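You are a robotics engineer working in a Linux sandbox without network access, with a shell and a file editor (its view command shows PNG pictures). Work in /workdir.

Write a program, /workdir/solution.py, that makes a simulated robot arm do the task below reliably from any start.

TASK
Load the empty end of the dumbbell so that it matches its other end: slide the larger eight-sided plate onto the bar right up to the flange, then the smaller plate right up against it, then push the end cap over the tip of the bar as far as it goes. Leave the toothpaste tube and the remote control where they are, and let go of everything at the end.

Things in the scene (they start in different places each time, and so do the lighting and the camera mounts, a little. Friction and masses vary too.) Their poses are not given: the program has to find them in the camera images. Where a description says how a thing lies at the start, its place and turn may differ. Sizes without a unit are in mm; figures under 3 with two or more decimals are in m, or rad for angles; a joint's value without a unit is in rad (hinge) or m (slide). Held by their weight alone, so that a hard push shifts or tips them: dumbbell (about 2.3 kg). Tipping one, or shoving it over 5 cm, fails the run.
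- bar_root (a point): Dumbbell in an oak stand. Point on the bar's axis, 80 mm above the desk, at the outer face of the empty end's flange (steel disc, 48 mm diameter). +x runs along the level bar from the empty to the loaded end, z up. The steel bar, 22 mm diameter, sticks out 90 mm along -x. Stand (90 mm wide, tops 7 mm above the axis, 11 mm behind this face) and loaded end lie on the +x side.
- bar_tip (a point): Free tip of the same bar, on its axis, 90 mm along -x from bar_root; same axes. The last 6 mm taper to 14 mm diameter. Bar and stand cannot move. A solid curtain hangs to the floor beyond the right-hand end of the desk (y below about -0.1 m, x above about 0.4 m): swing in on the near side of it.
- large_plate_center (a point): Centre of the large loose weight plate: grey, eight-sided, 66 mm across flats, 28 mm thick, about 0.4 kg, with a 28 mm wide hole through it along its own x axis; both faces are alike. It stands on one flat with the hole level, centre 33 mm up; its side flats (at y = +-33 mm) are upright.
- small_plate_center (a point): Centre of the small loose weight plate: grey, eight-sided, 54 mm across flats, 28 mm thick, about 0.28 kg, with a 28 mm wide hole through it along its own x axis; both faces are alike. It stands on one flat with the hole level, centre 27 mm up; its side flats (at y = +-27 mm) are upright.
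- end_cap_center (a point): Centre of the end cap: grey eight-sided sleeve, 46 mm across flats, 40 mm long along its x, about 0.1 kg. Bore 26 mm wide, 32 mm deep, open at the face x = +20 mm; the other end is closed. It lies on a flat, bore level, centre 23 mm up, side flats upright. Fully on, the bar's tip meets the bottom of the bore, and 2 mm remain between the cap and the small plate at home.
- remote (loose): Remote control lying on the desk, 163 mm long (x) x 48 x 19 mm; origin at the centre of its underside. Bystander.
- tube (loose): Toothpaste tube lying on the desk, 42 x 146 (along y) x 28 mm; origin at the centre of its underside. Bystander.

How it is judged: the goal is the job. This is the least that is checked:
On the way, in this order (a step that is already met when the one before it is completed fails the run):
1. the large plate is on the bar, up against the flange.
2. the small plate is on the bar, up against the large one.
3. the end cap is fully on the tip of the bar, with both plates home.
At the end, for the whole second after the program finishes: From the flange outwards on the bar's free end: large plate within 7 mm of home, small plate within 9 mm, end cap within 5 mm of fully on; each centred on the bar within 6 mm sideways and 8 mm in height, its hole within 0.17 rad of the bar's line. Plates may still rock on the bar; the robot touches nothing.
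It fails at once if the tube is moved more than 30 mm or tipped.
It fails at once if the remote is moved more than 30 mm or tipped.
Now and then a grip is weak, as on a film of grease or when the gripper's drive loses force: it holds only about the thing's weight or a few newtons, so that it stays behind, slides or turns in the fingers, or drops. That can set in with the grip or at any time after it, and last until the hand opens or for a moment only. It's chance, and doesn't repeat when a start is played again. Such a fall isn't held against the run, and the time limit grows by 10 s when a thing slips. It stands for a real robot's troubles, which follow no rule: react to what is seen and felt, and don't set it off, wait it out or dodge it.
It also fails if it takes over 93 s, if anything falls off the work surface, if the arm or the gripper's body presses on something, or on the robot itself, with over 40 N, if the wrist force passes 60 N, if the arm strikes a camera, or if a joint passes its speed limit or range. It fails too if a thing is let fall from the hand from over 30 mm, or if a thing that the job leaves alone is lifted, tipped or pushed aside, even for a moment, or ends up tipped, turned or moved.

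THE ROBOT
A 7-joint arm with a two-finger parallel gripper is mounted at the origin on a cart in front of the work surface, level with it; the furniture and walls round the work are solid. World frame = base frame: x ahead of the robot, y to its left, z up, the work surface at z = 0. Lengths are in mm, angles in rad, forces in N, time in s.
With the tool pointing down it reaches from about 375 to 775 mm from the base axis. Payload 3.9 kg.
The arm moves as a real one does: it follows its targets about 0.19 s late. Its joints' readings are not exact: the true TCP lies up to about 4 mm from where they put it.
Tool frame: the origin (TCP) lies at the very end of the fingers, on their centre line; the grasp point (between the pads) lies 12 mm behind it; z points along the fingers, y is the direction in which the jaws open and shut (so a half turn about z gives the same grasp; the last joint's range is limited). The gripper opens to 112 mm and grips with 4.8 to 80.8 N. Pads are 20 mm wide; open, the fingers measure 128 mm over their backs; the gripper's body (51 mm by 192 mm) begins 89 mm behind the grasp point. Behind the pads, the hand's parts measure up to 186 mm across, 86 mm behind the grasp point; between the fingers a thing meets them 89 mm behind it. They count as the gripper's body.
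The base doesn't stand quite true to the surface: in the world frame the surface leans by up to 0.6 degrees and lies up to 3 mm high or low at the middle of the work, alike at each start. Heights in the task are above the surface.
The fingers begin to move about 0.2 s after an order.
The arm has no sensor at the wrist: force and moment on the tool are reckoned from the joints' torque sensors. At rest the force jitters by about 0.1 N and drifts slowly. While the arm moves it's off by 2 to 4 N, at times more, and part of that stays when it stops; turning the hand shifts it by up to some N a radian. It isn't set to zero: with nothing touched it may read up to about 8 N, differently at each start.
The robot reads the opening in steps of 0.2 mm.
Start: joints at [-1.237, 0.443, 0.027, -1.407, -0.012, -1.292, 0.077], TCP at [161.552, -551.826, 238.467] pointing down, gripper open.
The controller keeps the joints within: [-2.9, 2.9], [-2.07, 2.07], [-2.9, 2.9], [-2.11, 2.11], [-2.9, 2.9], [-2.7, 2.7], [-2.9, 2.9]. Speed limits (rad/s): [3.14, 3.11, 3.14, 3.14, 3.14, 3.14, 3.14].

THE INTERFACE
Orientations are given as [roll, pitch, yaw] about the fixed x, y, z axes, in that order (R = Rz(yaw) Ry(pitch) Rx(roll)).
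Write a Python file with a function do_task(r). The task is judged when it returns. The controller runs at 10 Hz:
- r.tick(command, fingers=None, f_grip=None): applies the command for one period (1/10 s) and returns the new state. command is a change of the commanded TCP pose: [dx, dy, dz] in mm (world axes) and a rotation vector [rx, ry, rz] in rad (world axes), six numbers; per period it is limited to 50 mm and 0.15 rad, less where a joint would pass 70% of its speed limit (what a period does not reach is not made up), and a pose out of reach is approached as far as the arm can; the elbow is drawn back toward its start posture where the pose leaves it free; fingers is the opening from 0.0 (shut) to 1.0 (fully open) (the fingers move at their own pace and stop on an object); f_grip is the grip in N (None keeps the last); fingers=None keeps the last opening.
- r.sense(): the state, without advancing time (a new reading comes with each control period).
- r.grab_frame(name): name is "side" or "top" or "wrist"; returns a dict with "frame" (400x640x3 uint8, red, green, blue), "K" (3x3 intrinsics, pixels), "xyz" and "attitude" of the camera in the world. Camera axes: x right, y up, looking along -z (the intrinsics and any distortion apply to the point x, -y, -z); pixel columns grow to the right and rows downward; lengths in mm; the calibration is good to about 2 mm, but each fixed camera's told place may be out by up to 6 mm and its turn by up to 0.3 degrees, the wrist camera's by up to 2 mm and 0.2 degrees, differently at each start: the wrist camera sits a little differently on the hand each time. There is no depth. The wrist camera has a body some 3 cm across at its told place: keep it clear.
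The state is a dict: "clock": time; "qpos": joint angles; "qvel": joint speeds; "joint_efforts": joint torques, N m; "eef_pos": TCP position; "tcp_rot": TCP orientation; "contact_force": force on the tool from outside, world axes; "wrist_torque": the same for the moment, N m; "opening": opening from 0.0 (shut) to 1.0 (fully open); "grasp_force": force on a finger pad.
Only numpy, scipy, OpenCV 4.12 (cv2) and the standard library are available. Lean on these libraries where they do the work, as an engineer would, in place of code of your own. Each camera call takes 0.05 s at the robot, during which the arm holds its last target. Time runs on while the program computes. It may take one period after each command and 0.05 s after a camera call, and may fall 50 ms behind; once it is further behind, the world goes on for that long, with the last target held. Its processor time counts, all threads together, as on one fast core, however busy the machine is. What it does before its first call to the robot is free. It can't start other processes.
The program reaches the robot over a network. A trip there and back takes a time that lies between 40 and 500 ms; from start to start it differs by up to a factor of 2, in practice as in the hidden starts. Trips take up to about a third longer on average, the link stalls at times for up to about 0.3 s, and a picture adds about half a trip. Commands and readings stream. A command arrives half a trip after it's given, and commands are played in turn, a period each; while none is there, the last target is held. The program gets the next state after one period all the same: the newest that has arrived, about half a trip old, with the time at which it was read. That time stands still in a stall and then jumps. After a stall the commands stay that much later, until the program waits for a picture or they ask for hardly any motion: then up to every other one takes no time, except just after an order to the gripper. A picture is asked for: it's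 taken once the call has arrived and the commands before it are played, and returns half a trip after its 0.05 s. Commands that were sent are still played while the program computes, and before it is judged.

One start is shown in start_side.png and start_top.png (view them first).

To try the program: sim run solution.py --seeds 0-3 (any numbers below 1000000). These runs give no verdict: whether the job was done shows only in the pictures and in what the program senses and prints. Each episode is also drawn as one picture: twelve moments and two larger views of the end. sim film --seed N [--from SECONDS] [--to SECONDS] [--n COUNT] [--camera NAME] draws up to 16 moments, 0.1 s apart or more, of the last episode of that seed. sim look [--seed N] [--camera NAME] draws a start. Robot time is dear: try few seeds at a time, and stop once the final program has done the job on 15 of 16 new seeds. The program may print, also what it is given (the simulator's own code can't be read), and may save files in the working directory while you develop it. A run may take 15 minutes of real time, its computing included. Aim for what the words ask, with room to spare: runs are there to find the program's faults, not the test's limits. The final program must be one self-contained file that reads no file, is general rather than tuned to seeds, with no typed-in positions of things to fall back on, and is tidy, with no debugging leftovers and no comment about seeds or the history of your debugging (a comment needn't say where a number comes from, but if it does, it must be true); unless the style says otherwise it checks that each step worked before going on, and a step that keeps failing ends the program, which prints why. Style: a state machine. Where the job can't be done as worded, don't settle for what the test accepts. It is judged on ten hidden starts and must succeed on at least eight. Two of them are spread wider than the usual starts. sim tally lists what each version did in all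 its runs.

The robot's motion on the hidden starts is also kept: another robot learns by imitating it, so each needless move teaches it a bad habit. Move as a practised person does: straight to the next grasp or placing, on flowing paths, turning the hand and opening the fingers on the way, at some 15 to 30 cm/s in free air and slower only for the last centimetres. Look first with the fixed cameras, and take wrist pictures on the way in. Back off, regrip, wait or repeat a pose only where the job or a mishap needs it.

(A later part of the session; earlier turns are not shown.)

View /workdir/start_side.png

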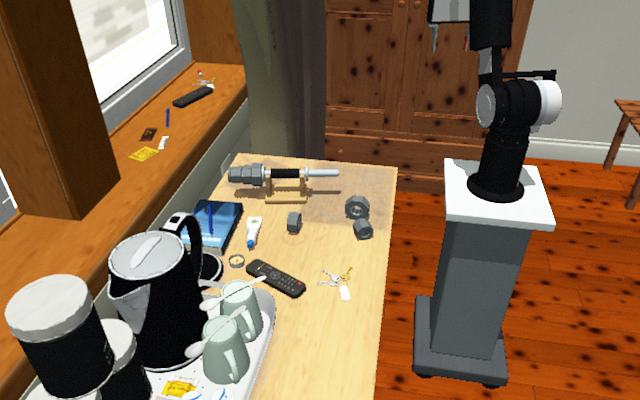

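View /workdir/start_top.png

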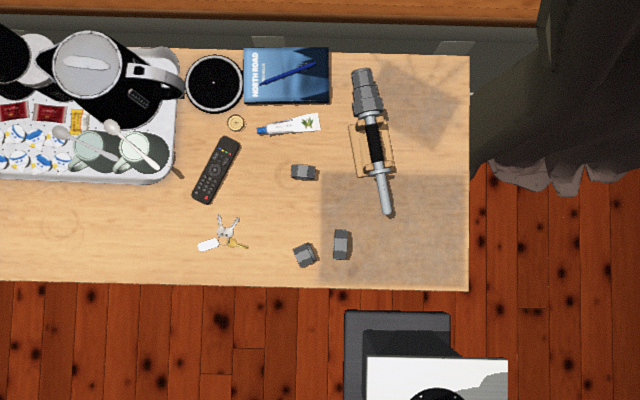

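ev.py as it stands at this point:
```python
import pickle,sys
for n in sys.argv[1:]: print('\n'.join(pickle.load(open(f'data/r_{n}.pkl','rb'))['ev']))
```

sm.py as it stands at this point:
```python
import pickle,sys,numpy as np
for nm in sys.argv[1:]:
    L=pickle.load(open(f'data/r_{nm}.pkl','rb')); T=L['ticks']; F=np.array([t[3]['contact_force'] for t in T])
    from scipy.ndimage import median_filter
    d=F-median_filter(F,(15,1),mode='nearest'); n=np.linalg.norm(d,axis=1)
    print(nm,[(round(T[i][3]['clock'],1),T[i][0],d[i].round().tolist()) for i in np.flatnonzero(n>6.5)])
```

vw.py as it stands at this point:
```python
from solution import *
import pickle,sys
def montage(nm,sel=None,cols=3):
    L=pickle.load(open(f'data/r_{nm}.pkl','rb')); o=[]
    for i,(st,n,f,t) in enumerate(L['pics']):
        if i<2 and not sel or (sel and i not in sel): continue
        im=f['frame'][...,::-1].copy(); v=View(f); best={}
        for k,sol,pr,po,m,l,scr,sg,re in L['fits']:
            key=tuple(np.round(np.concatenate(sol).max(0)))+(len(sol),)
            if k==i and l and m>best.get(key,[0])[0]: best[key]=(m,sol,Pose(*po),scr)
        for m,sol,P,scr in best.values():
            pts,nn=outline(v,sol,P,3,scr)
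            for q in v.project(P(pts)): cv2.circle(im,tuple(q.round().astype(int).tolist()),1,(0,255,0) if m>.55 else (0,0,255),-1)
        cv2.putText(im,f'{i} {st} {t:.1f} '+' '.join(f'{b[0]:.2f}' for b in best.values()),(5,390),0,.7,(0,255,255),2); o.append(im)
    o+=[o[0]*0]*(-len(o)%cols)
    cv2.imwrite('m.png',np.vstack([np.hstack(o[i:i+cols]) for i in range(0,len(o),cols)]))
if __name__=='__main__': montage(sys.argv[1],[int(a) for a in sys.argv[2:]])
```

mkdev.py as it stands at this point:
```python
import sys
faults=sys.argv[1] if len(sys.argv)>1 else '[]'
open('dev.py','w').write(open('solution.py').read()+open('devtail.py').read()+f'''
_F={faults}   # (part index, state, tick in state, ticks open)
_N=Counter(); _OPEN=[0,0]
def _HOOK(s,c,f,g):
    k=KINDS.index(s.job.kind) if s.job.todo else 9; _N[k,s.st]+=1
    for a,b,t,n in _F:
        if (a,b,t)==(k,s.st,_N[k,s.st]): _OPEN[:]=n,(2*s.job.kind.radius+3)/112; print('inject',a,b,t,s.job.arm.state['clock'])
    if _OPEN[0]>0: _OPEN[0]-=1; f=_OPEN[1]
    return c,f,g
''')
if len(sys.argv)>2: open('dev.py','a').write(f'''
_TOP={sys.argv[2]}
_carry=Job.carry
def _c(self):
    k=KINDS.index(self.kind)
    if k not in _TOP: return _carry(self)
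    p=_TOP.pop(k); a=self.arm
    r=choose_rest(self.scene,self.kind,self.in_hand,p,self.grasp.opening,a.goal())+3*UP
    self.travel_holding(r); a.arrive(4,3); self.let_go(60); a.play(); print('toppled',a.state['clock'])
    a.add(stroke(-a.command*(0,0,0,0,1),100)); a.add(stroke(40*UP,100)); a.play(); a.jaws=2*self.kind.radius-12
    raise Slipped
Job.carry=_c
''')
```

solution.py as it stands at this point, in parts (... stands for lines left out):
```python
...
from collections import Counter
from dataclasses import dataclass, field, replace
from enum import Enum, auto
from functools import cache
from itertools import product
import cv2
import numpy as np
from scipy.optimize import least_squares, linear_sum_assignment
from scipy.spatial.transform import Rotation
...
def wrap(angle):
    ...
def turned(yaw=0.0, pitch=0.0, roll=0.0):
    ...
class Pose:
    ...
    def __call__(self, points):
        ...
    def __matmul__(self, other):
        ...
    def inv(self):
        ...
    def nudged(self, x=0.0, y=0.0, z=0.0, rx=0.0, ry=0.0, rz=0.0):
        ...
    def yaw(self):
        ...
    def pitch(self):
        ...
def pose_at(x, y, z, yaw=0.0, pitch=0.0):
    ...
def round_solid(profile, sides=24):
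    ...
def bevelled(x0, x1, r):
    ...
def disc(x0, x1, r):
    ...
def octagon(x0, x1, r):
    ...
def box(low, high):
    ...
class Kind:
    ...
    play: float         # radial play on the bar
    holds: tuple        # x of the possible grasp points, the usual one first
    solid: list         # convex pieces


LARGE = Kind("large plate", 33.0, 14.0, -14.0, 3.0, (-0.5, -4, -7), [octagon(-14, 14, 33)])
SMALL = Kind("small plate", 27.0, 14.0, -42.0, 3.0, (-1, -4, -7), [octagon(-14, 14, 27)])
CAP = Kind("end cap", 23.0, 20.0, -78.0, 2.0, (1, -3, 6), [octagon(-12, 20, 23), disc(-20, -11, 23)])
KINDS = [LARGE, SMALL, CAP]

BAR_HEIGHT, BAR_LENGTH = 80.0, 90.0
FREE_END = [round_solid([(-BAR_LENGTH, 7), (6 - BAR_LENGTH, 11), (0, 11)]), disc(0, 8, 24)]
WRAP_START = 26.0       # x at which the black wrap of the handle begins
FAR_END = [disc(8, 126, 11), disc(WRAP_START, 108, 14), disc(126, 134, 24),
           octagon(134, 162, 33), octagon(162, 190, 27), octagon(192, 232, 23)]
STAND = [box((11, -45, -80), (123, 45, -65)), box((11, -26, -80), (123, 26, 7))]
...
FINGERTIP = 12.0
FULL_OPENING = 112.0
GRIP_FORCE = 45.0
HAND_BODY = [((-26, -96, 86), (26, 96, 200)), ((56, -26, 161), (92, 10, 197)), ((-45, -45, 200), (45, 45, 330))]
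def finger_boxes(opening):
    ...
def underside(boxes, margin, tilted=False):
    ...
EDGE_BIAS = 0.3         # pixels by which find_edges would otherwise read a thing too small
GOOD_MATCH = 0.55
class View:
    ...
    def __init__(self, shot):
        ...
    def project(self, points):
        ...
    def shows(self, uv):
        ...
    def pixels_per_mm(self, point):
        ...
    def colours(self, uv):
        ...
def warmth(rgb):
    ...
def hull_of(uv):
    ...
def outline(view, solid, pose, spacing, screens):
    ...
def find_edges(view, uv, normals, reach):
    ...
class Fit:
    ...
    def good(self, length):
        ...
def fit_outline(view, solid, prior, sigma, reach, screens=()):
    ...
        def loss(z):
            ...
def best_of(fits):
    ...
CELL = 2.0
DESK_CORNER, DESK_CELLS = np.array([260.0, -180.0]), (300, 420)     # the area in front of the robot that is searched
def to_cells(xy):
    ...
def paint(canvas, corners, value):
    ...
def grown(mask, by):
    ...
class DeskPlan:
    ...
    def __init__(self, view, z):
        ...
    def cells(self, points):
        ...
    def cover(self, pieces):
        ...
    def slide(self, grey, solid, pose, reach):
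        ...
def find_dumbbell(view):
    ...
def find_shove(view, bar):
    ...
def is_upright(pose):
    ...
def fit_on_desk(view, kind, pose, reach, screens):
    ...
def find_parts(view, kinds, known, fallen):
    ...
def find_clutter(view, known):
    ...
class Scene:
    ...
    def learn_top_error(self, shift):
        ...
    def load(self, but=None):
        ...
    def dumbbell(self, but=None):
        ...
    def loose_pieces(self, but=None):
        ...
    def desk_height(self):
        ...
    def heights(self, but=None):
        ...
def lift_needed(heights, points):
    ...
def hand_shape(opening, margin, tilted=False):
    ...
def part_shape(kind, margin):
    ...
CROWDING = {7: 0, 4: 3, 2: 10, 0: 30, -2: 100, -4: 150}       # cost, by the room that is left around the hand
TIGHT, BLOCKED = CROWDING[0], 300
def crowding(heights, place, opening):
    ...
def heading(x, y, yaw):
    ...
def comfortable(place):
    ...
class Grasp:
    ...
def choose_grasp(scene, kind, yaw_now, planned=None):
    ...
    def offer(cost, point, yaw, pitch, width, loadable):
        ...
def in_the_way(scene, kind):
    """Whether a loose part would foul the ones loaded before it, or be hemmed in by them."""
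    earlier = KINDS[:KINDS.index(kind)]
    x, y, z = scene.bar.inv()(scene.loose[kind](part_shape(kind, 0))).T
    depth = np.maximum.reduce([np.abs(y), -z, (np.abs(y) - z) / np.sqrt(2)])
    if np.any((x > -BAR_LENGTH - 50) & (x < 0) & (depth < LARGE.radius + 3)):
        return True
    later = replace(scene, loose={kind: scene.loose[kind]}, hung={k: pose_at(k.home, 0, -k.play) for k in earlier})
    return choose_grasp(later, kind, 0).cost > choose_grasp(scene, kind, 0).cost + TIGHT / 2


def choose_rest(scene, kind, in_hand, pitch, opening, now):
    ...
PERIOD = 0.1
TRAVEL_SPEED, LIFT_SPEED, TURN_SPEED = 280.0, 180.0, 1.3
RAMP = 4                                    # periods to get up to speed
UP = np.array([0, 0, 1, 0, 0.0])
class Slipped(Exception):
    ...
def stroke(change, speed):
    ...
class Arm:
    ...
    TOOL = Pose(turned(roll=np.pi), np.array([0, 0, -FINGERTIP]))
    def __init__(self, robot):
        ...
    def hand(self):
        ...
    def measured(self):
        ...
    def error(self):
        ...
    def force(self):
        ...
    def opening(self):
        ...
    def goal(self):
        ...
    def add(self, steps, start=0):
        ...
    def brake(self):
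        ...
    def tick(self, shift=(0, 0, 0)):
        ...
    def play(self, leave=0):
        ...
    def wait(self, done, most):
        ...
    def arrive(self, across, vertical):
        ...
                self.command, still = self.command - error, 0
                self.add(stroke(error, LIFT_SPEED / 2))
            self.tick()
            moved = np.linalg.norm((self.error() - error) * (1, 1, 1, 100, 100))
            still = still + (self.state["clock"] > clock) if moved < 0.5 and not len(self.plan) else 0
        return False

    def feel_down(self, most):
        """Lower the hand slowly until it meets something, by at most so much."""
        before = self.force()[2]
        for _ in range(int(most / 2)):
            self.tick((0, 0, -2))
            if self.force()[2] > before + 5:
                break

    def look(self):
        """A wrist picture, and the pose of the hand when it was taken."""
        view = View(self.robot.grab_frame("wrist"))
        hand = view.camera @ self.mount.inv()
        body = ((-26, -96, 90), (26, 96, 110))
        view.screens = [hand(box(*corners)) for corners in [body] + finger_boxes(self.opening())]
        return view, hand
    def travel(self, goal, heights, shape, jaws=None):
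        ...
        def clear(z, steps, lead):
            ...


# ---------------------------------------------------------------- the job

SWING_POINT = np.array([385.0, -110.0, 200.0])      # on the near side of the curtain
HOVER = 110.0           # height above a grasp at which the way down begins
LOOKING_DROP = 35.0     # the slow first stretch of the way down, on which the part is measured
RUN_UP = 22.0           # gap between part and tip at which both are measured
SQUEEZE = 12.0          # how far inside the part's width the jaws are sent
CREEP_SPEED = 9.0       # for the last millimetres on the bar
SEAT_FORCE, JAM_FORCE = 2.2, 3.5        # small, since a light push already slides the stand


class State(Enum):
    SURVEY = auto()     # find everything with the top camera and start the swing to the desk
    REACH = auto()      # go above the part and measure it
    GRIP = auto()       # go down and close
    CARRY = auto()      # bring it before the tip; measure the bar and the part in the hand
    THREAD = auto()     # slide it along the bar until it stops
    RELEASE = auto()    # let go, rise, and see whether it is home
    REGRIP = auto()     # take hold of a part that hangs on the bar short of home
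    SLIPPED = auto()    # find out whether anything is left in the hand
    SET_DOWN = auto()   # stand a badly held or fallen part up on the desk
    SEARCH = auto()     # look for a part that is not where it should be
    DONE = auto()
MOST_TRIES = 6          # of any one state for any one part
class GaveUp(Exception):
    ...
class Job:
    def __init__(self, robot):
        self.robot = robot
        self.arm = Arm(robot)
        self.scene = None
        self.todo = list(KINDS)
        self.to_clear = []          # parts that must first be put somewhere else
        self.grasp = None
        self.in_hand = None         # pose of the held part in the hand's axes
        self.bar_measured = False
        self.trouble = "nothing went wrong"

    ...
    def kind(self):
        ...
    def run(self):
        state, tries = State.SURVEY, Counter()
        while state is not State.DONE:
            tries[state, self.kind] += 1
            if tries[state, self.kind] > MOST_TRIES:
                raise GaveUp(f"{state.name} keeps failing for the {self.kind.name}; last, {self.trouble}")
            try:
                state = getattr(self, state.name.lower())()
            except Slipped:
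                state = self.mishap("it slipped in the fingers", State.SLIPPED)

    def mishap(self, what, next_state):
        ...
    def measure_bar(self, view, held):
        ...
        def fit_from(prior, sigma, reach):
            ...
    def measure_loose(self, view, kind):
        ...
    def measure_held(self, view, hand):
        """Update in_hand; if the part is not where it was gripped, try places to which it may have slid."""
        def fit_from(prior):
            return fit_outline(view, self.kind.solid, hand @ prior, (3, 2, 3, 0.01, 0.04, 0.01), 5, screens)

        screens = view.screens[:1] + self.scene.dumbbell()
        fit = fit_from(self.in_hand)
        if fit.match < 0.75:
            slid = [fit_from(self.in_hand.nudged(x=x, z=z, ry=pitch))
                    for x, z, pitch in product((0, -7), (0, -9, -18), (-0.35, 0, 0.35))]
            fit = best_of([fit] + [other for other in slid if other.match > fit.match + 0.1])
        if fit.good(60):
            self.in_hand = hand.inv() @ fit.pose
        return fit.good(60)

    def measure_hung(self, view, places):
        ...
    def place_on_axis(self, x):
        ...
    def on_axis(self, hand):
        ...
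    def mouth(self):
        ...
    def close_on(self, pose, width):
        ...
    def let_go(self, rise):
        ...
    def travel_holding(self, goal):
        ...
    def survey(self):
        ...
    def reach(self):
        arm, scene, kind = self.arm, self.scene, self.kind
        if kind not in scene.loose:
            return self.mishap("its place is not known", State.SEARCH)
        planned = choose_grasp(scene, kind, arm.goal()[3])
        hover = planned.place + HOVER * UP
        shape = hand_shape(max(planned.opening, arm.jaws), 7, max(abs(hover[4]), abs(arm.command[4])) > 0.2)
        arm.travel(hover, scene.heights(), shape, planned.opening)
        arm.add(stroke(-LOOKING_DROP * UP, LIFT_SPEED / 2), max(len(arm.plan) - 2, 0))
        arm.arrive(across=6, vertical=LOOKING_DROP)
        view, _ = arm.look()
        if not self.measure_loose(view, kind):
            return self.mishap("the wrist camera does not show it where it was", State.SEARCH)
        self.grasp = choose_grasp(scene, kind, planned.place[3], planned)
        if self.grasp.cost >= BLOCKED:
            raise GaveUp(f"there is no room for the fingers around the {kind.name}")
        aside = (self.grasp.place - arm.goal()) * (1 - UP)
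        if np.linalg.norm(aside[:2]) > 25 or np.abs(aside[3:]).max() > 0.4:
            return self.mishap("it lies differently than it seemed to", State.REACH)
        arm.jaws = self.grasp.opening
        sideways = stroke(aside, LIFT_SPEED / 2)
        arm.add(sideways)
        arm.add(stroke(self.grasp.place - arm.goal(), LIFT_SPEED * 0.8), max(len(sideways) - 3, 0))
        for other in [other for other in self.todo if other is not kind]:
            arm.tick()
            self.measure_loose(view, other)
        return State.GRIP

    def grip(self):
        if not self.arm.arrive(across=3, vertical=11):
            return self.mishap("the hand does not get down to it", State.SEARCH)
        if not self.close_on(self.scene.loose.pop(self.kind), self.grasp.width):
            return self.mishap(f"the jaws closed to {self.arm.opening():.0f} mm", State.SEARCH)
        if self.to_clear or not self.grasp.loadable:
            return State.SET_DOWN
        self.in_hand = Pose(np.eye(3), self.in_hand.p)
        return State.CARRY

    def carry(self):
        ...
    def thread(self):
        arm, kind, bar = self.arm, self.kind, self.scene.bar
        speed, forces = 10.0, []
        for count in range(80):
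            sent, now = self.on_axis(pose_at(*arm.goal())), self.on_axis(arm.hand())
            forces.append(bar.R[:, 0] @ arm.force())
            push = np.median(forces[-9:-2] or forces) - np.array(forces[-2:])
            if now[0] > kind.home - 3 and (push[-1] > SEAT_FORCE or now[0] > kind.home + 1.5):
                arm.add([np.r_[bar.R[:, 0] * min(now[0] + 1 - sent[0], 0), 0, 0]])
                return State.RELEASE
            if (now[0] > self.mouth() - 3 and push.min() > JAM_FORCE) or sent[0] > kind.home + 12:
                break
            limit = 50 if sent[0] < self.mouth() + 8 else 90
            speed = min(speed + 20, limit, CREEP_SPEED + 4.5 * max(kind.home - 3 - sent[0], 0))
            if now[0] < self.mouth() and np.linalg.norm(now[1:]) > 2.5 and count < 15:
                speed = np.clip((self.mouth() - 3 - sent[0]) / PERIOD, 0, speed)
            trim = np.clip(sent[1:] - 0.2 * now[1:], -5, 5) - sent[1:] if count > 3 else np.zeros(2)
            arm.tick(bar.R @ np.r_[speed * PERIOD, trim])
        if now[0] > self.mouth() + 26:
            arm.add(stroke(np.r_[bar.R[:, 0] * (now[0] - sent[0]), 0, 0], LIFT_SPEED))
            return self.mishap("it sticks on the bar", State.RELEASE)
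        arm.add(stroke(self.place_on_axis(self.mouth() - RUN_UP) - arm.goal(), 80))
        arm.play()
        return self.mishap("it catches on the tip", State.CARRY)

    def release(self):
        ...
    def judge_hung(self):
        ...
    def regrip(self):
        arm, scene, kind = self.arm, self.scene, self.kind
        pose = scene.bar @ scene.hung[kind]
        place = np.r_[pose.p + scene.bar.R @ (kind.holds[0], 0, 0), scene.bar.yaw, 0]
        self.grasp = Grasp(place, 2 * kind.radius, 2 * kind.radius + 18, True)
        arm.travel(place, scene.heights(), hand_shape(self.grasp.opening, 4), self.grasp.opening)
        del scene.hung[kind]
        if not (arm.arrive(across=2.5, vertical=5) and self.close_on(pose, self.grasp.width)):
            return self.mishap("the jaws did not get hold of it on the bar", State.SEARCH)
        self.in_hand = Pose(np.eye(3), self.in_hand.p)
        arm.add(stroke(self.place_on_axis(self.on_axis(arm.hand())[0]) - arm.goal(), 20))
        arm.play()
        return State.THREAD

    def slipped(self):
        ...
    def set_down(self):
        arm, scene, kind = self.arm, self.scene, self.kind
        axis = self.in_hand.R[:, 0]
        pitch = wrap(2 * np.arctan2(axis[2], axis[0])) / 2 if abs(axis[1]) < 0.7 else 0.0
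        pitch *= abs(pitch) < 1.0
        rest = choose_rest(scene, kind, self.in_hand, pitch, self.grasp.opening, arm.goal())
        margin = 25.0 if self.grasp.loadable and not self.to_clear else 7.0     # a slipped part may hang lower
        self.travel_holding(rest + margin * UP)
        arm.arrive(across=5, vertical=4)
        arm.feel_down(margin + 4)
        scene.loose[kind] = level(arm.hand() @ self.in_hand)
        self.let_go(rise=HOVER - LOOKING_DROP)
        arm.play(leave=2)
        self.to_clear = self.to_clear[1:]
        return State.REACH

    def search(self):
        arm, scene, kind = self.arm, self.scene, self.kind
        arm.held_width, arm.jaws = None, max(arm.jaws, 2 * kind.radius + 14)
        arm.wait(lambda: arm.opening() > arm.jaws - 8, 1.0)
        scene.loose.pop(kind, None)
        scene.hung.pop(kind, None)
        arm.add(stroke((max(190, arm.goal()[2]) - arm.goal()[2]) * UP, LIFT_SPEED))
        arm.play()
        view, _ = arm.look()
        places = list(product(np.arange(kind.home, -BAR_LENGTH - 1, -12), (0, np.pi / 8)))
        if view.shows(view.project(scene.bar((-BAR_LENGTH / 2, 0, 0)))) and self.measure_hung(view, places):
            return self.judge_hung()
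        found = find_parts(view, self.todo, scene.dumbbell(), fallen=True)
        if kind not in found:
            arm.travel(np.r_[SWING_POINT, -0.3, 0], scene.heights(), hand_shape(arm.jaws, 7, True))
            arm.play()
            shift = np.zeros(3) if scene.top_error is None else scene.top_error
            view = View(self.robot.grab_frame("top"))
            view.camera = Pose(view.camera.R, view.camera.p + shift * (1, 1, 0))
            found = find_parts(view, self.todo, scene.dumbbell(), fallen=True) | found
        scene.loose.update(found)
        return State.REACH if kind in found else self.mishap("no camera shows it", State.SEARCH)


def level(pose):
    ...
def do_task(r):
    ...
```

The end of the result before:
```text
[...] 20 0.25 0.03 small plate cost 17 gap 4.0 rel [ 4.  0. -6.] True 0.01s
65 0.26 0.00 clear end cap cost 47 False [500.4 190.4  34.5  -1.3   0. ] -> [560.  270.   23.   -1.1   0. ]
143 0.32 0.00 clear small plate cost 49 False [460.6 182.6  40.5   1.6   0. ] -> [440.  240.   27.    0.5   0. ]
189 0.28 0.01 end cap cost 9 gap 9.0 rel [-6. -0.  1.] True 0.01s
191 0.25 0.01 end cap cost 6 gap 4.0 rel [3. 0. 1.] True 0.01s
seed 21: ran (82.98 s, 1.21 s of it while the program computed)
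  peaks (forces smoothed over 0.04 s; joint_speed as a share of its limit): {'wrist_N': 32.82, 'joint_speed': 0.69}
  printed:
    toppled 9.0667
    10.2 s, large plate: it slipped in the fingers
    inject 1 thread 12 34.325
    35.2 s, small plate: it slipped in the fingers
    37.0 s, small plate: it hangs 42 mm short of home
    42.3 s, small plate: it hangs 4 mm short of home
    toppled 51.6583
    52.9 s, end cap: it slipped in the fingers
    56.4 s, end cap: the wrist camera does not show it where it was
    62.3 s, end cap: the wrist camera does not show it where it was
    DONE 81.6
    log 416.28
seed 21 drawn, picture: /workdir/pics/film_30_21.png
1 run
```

```bash
cd /workdir; sed -i 's/disc(-20, -11, 23)/disc(-20, -11, 22.5)/' solution.py; python3 ev.py 416.28; python3 sm.py 416.28; python3 vw.py 416.28 3 4 5 9 10 11 12 13 14 15 16 17 18 19 20
```

View /workdir/m.png

```text
0.0 survey large plate
2.3 reach large plate
     measure_loose large plate True [(0.84, 201)] [597.8 285.3  33. ] yaw 0.929 pitch -0.000 roll 0.000
     measure_loose small plate False [(0.0, 0)] [345.4 315.   27. ] yaw 2.821 pitch -0.000 roll 0.000
     measure_loose end cap False [(0.94, 59), (0.71, 56), (0.74, 62), (0.69, 62)] [502.7 291.7  23. ] yaw -0.463 pitch -0.000 roll 0.000
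     grasp [597.53 284.94  32.     0.93   0.  ] open 84.0 True
5.1 grip large plate
     in_hand [ 2.4 -0.   0.1] opening 65.8
6.4 carry large plate
10.2 slipped large plate
10.8 search large plate
     measure_hung  False [(0.03, 58), (0.04, 53), (0.0, 78), (0.0, 78), (0.0, 98)]  bar [513.  127.9  80. ]
12.0 reach large plate
     measure_loose large plate True [(0.92, 240)] [615.5 282.7  14. ] yaw 0.358 pitch -1.571 roll 0.000
     measure_loose end cap True [(0.91, 126), (0.34, 109), (0.8, 126), (0.44, 117)] [501.  291.4  23. ] yaw -0.460 pitch -0.000 roll 0.000
     grasp [615.46 282.7   20.     1.93   0.79] open 84.0 False
14.2 grip large plate
     in_hand [ 5.8 -0.  -4.7] opening 65.8
15.5 set_down large plate
19.5 reach large plate
     measure_loose large plate True [(0.9, 201)] [628.7 302.3  33. ] yaw -2.694 pitch -0.000 roll 0.000
     measure_loose end cap False [(0.0, 0), (0.0, 0), (0.0, 0), (0.0, 0)] [501.  291.4  23. ] yaw -0.460 pitch -0.000 roll 0.000
     grasp [6.2827e+02 3.0208e+02 3.2000e+01 4.5000e-01 0.0000e+00] open 84.0 True
21.3 grip large plate
     in_hand [1.2 0.  1.9] opening 65.8
22.6 carry large plate
     measure_held  True [(0.89, 142)] [ 1.7 -0.5  3.5] yaw 0.001 pitch -0.013 roll 0.005
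     measure_bar  True [(0.99, 168)] [515.  129.7  78.9] yaw 0.050 pitch -0.000 roll 0.000
24.8 thread large plate
27.3 release large plate
     measure_hung  True [(0.94, 132)] [-14.2  -1.1  -2.6] yaw -0.001 pitch -0.010 roll -0.051 bar [515.3 129.7  78.9]
28.3 reach small plate
     measure_loose small plate True [(0.95, 176)] [346.7 313.1  25.9] yaw 2.839 pitch -0.000 roll 0.000
     grasp [ 3.4570e+02  3.1337e+02  2.4880e+01 -3.0000e-01  0.0000e+00] open 72.0 True
30.3 grip small plate
     in_hand [ 0.8  0.  -0.2] opening 53.8
31.7 carry small plate
     measure_held  True [(0.93, 134)] [ 1.1 -0.5  0.3] yaw 0.000 pitch -0.010 roll 0.005
     measure_bar  True [(0.99, 147)] [515.4 129.5  78.9] yaw 0.050 pitch -0.000 roll 0.000
33.1 thread small plate
35.2 slipped small plate
35.4 search small plate
     measure_hung  True [(0.0, 82), (0.02, 100), (0.07, 116), (0.08, 128), (0.22, 152)] [-83.6  -0.5  -2.9] yaw 0.104 pitch -0.115 roll -0.038 bar [515.6 129.5  78.9]
37.0 regrip small plate
40.1 thread small plate
41.4 release small plate
     measure_hung  True [(0.95, 90)] [-46.4  -2.5  -3. ] yaw 0.066 pitch -0.009 roll -0.058 bar [516.1 129.5  78.9]
42.3 regrip small plate
44.4 thread small plate
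45.1 release small plate
     measure_hung  True [(0.94, 83)] [-42.8  -2.6  -2.8] yaw 0.008 pitch -0.015 roll -0.079 bar [516.1 129.5  78.9]
46.1 reach end cap
     measure_loose end cap True [(0.93, 172), (0.54, 174), (0.75, 170), (0.41, 174)] [502.6 290.8  21.9] yaw -0.456 pitch -0.000 roll 0.000
     grasp [ 5.0350e+02  2.9032e+02  2.0870e+01 -4.6000e-01  0.0000e+00] open 64.0 True
47.5 grip end cap
     in_hand [-1.2  0.   0.1] opening 45.7
49.2 carry end cap
52.9 slipped end cap
53.5 search end cap
     measure_hung  False [(0.0, 102), (0.0, 94), (0.02, 126), (0.0, 108)]  bar [516.9 129.6  78.9]
54.7 reach end cap
     measure_loose end cap False [(0.98, 72), (0.77, 52)] [478.5 304.8  20. ] yaw 0.336 pitch -1.571 roll -0.000
     grasp [ 5.0350e+02  2.9032e+02  2.0870e+01 -4.6000e-01  0.0000e+00] open 64.0 True
56.4 search end cap
     measure_hung  False [(0.0, 144), (0.0, 146), (0.0, 124), (0.0, 128)]  bar [515.6 129.5  78.9]
59.7 reach end cap
     measure_loose end cap False [(0.24, 170), (0.17, 172), (0.24, 172), (0.17, 172)] [478.2 306.3  23. ] yaw 0.544 pitch -0.000 roll 0.000
     grasp [ 5.0350e+02  2.9032e+02  2.0870e+01 -4.6000e-01  0.0000e+00] open 64.0 True
62.3 search end cap
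     measure_hung  False [(0.0, 0), (0.0, 0), (0.0, 0), (0.0, 0)]  bar [517.9 129.6  78.9]
63.4 reach end cap
     measure_loose end cap True [(0.92, 177), (0.69, 171)] [477.8 305.4  18.9] yaw 0.327 pitch -1.571 roll 0.000
     grasp [477.8  305.43  18.87   1.11   0.79] open 64.0 False
65.2 grip end cap
     in_hand [ 1.9 -0.  -0.1] opening 45.7
66.8 set_down end cap
70.3 reach end cap
     measure_loose end cap True [(0.87, 172), (0.41, 172), (0.73, 174), (0.36, 174)] [468.1 300.6  21.9] yaw -1.569 pitch -0.000 roll 0.000
     grasp [468.11 299.64  20.87  -1.57   0.  ] open 64.0 True
74.9 grip end cap
     in_hand [-2.1  0.   2.9] opening 45.9
76.5 carry end cap
     measure_held  True [(0.85, 123)] [-2.1 -0.3  4.4] yaw -0.003 pitch 0.019 roll -0.012
     measure_bar  True [(0.96, 93)] [516.2 128.8  78.4] yaw 0.061 pitch -0.000 roll 0.000
78.5 thread end cap
80.4 release end cap
     measure_hung  True [(0.92, 119)] [-79.1  -1.5  -2.1] yaw 0.010 pitch -0.048 roll 0.046 bar [517.2 128.8  78.4]
416.28 [(18.6, 'set_down', [-3.0, -1.0, 11.0]), (18.7, 'set_down', [-4.0, -1.0, 18.0]), (22.6, 'grip', [-4.0, -1.0, 14.0]), (22.7, 'carry', [-3.0, -1.0, 10.0]), (22.8, 'carry', [-1.0, 0.0, 6.0]), (49.3, 'carry', [-2.0, -0.0, 8.0]), (49.4, 'carry', [-3.0, 0.0, 9.0]), (69.4, 'set_down', [-1.0, -5.0, 19.0]), (69.5, 'set_down', [-2.0, -8.0, 31.0])]
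```

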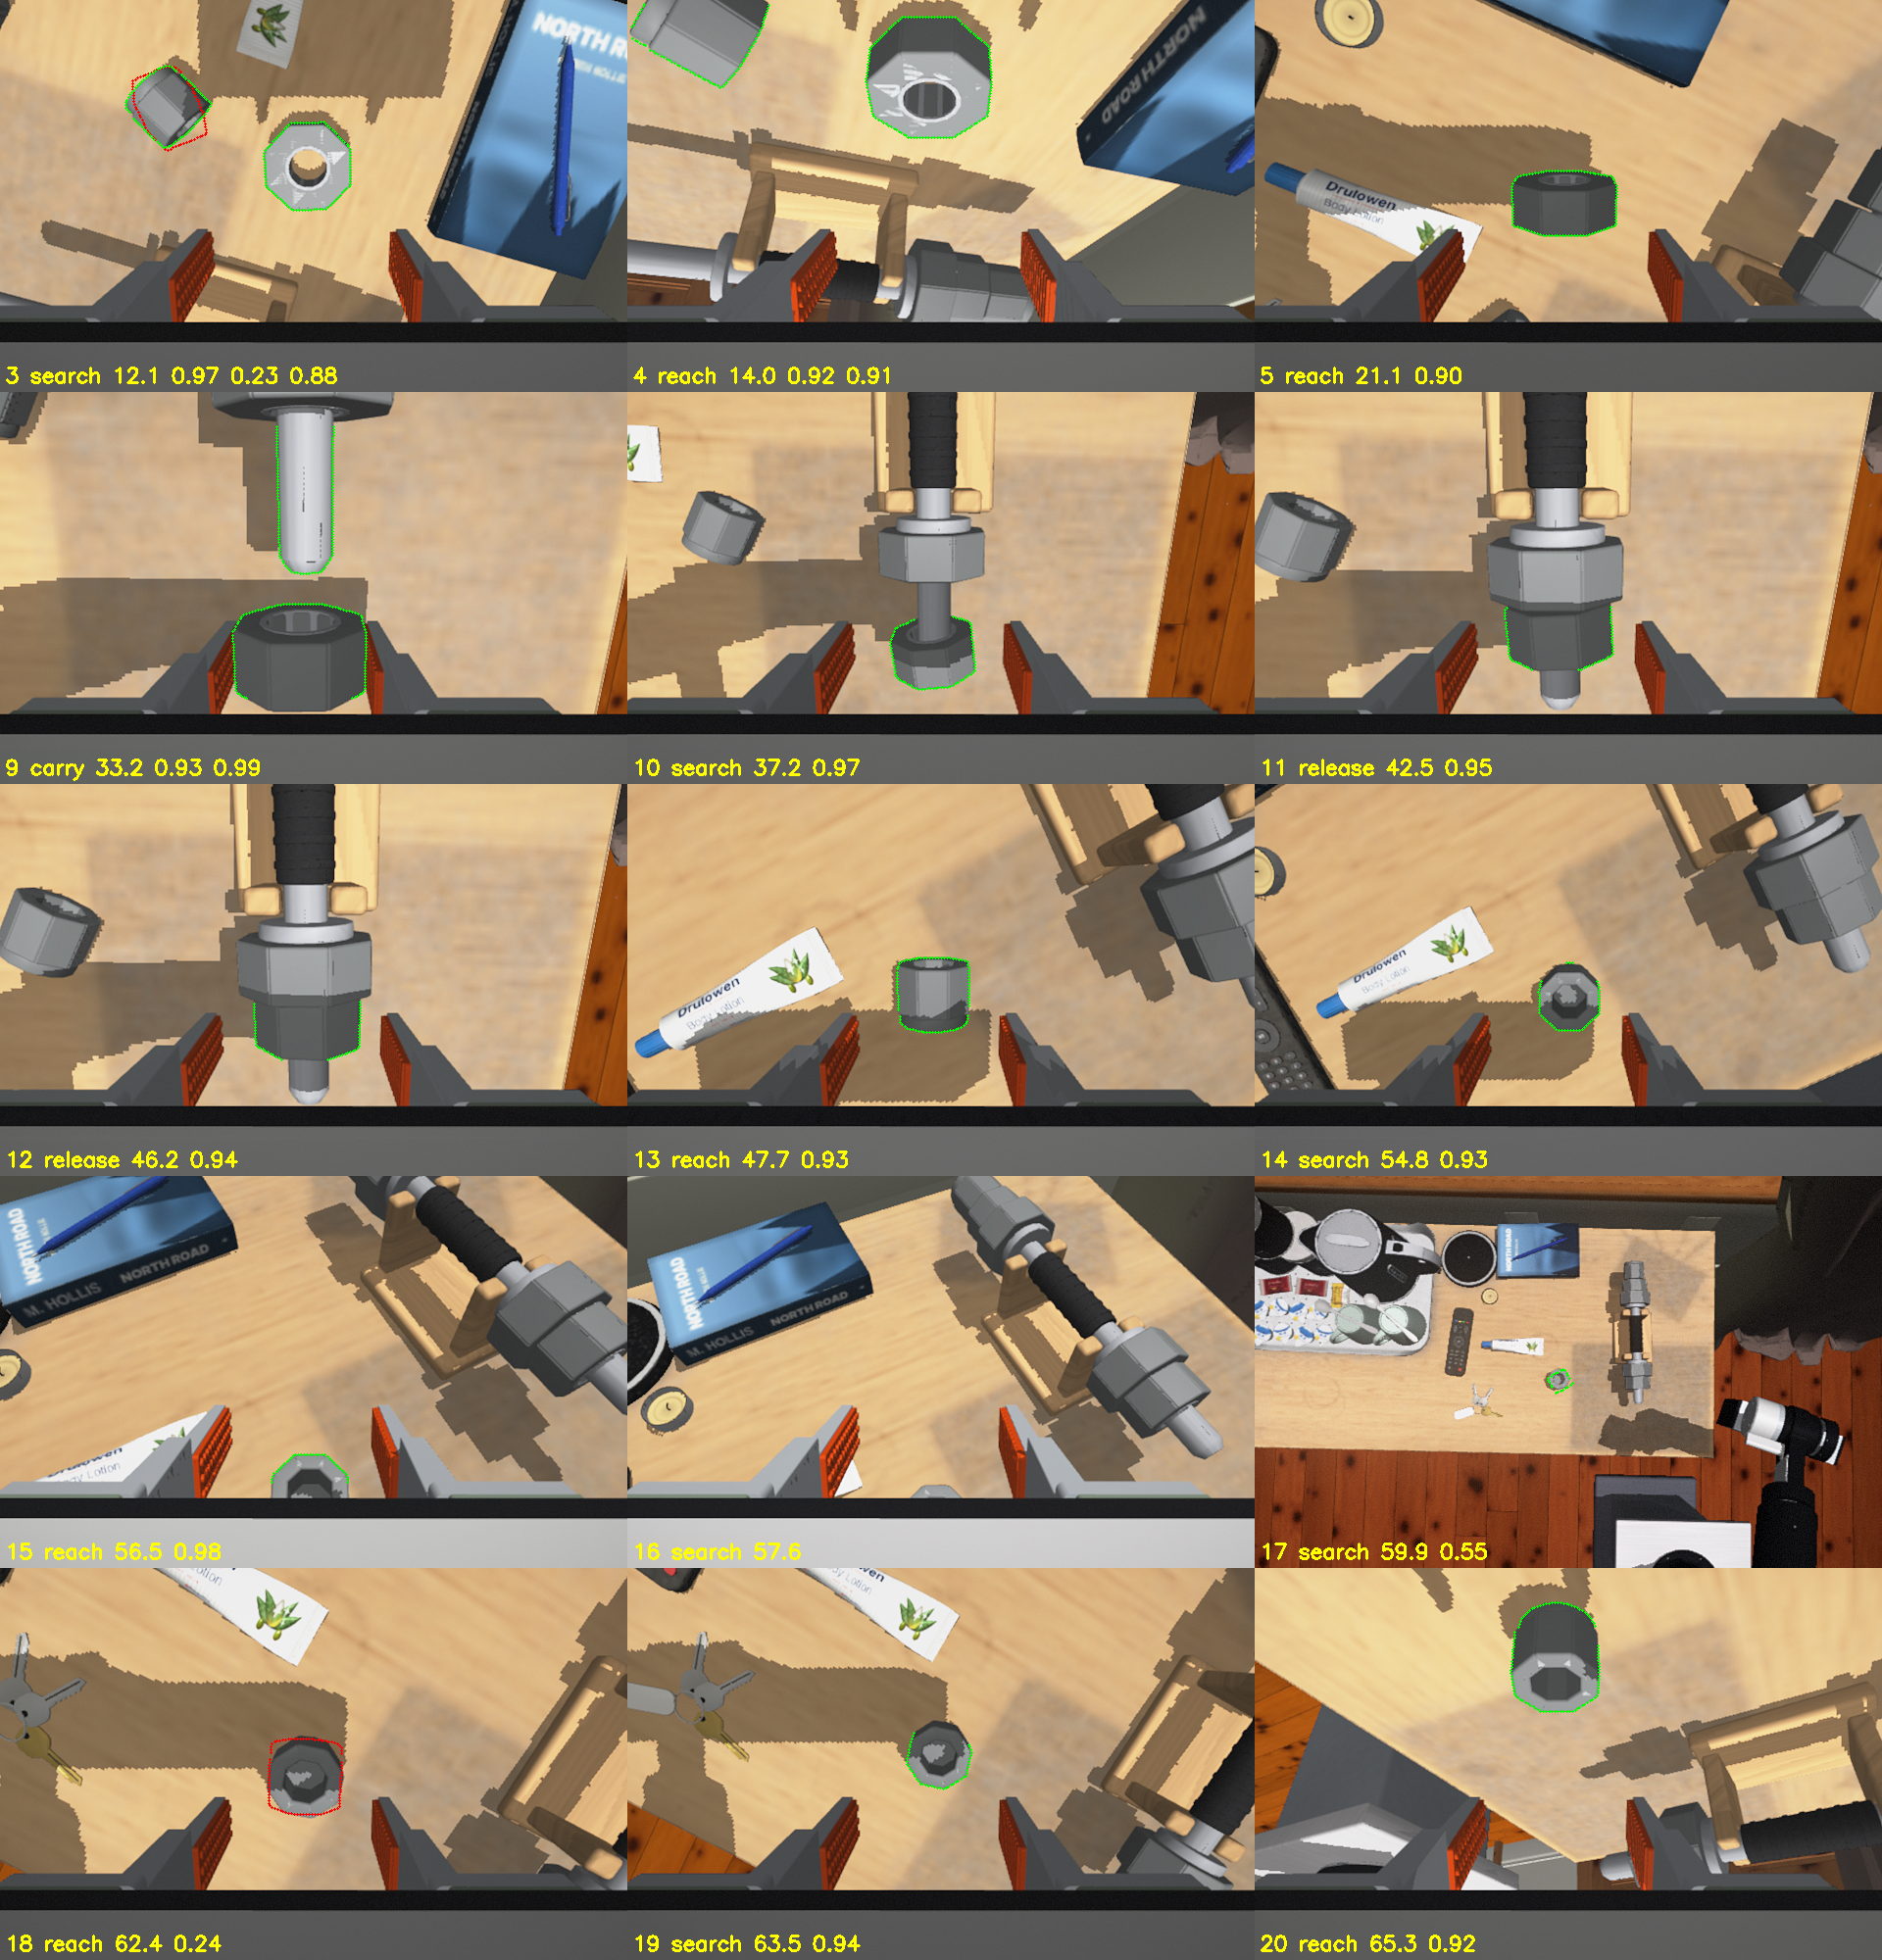

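```bash
cd /workdir; python3 - <<'E'
s=open('solution.py').read()
def rep(a,b):
    global s
    assert s.count(a)==1,(s.count(a),a); s=s.replace(a,b)
def between(a,b,new):
    global s
    i=s.index(a); j=s.index(b,i); s=s[:i]+new+s[j:]
between("    def feel_down(","    def look(",'''    def feel_down(self, most):
        """Lower the hand slowly by at most so much, and stop if it meets something."""
        before = self.force()[2]
        for _ in range(int(most / 1.2)):
            self.tick((0, 0, -1.2))
            if self.force()[2] > before + 4:
                self.tick((0, 0, 1 - self.error()[2]))
                break

''')
rep('''        margin = 25.0 if self.grasp.loadable and not self.to_clear else 7.0     # a slipped part may hang lower
''','''        margin = 22.0 if self.grasp.loadable and not self.to_clear else 4.0     # a slipped part may hang lower
''')
rep('''        arm.arrive(across=5, vertical=4)
        arm.feel_down(margin + 4)
''','''        arm.arrive(across=5, vertical=2)
        arm.feel_down(margin - 1)
''')
rep('''        hover = planned.place + HOVER * UP
''','''        lean = pose_at(*planned.place).R[:2, 2]         # a tilted hand stands back so that it sees the part
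        hover = planned.place + np.r_[60 * lean, HOVER, 0, 0]
''')
between("        aside = (self.grasp.place","        arm.add(sideways)",'''        change = self.grasp.place - planned.place
        if np.linalg.norm(change[:2]) > 25 or np.abs(change[3:]).max() > 0.4:
            return self.mishap("it lies differently than it seemed to", State.REACH)
        arm.jaws = self.grasp.opening
        sideways = stroke((self.grasp.place - arm.goal()) * (1 - UP), LIFT_SPEED / 2)
''')
rep('''        self.in_hand = Pose(np.eye(3), self.in_hand.p)
        arm.add(stroke(self.place_on_axis(self.on_axis(arm.hand())[0]) - arm.goal(), 20))
        arm.play()
''','''        self.in_hand = pose_at(*self.in_hand.p, 0, self.in_hand.pitch)
        self.measure_held(*arm.look())
        arm.add(stroke(self.place_on_axis(self.on_axis(arm.hand())[0]) - arm.goal(), 20))
        arm.play()
''')
rep('''        arm.add(stroke((max(190, arm.goal()[2]) - arm.goal()[2]) * UP, LIFT_SPEED))
        arm.play()
''','''        arm.add(stroke(max(LOOKOUT_HEIGHT - arm.goal()[2], 0) * UP, LIFT_SPEED))
        arm.add(stroke(arm.goal() * (0, 0, 0, 0, -1), LIFT_SPEED), max(len(arm.plan) - RAMP, 0))
        arm.arrive(across=6, vertical=10)
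''')
rep("RUN_UP = 22.0 ","LOOKOUT_HEIGHT = 190.0  # from which a lost part is sought\nRUN_UP = 22.0 ")
rep('''        if fit.good(60):
            self.in_hand = hand.inv() @ fit.pose
        return fit.good(60)
''','''        seen = fit.good(60) and fit.match > 0.68
        if seen:
            self.in_hand = hand.inv() @ fit.pose
        return seen
''')
rep('''        return self.mishap("it catches on the tip", State.CARRY)''','''        caught_before = self.tries[State.THREAD, kind] % 2 == 0
        return self.mishap("it catches on the tip", State.SET_DOWN if caught_before else State.CARRY)''')
rep('''        state, tries = State.SURVEY, Counter()
        while state is not State.DONE:
            tries[state, self.kind] += 1
            if tries[state, self.kind] > MOST_TRIES:''','''        state = State.SURVEY
        while state is not State.DONE:
            self.tries[state, self.kind] += 1
            if self.tries[state, self.kind] > MOST_TRIES:''')
rep('''        self.trouble = "nothing''','''        self.tries = Counter()
        self.trouble = "nothing''')
rep("(x > -BAR_LENGTH - 50)","(x > -BAR_LENGTH - 60)")
open('solution.py','w').write(s)
E
python3 mkdev.py "[(0,'thread',3,4),(1,'thread',3,4),(2,'thread',7,4)]"; sim run dev.py --seeds 22 | grep -v drawn
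python3 mkdev.py "[(0,'thread',14,4)]" "{1:-0.85,2:0.95}"; sim run dev.py --seeds 25 | grep -v drawn
```

```text
seed 22: ran (87.82 s, 3.56 s of it while the program computed)
  peaks (forces smoothed over 0.04 s; joint_speed as a share of its limit): {'wrist_N': 6.11, 'joint_speed': 0.53}
  printed:
    inject 0 thread 3 9.375
    10.2 s, large plate: it slipped in the fingers
    inject 1 thread 3 24.8583
    25.7 s, small plate: it slipped in the fingers
    inject 2 thread 7 40.85
    41.6 s, end cap: it slipped in the fingers
    48.3 s, end cap: the wrist camera does not show it where it was
    56.0 s, end cap: the wrist camera does not show it where it was
    63.7 s, end cap: the wrist camera does not show it where it was
    72.3 s, end cap: the wrist camera does not show it where it was
    81.0 s, end cap: the wrist camera does not show it where it was
    GAVEUP REACH keeps failing for the end cap; last, the wrist camera does not show it where it was
    log 419.68
1 run
seed 25: ran (71.0 s, 0.96 s of it while the program computed)
  peaks (forces smoothed over 0.04 s; joint_speed as a share of its limit): {'wrist_N': 21.26, 'joint_speed': 0.55}
  printed:
    inject 0 thread 14 10.1667
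    12.4 s, large plate: the wrist camera does not show it on the bar
    13.2 s, large plate: it hangs 16 mm short of home
    toppled 24.8333
    25.9 s, small plate: it slipped in the fingers
    toppled 51.15
    52.4 s, end cap: it slipped in the fingers
    DONE 69.7
    log 399.20
1 run
```

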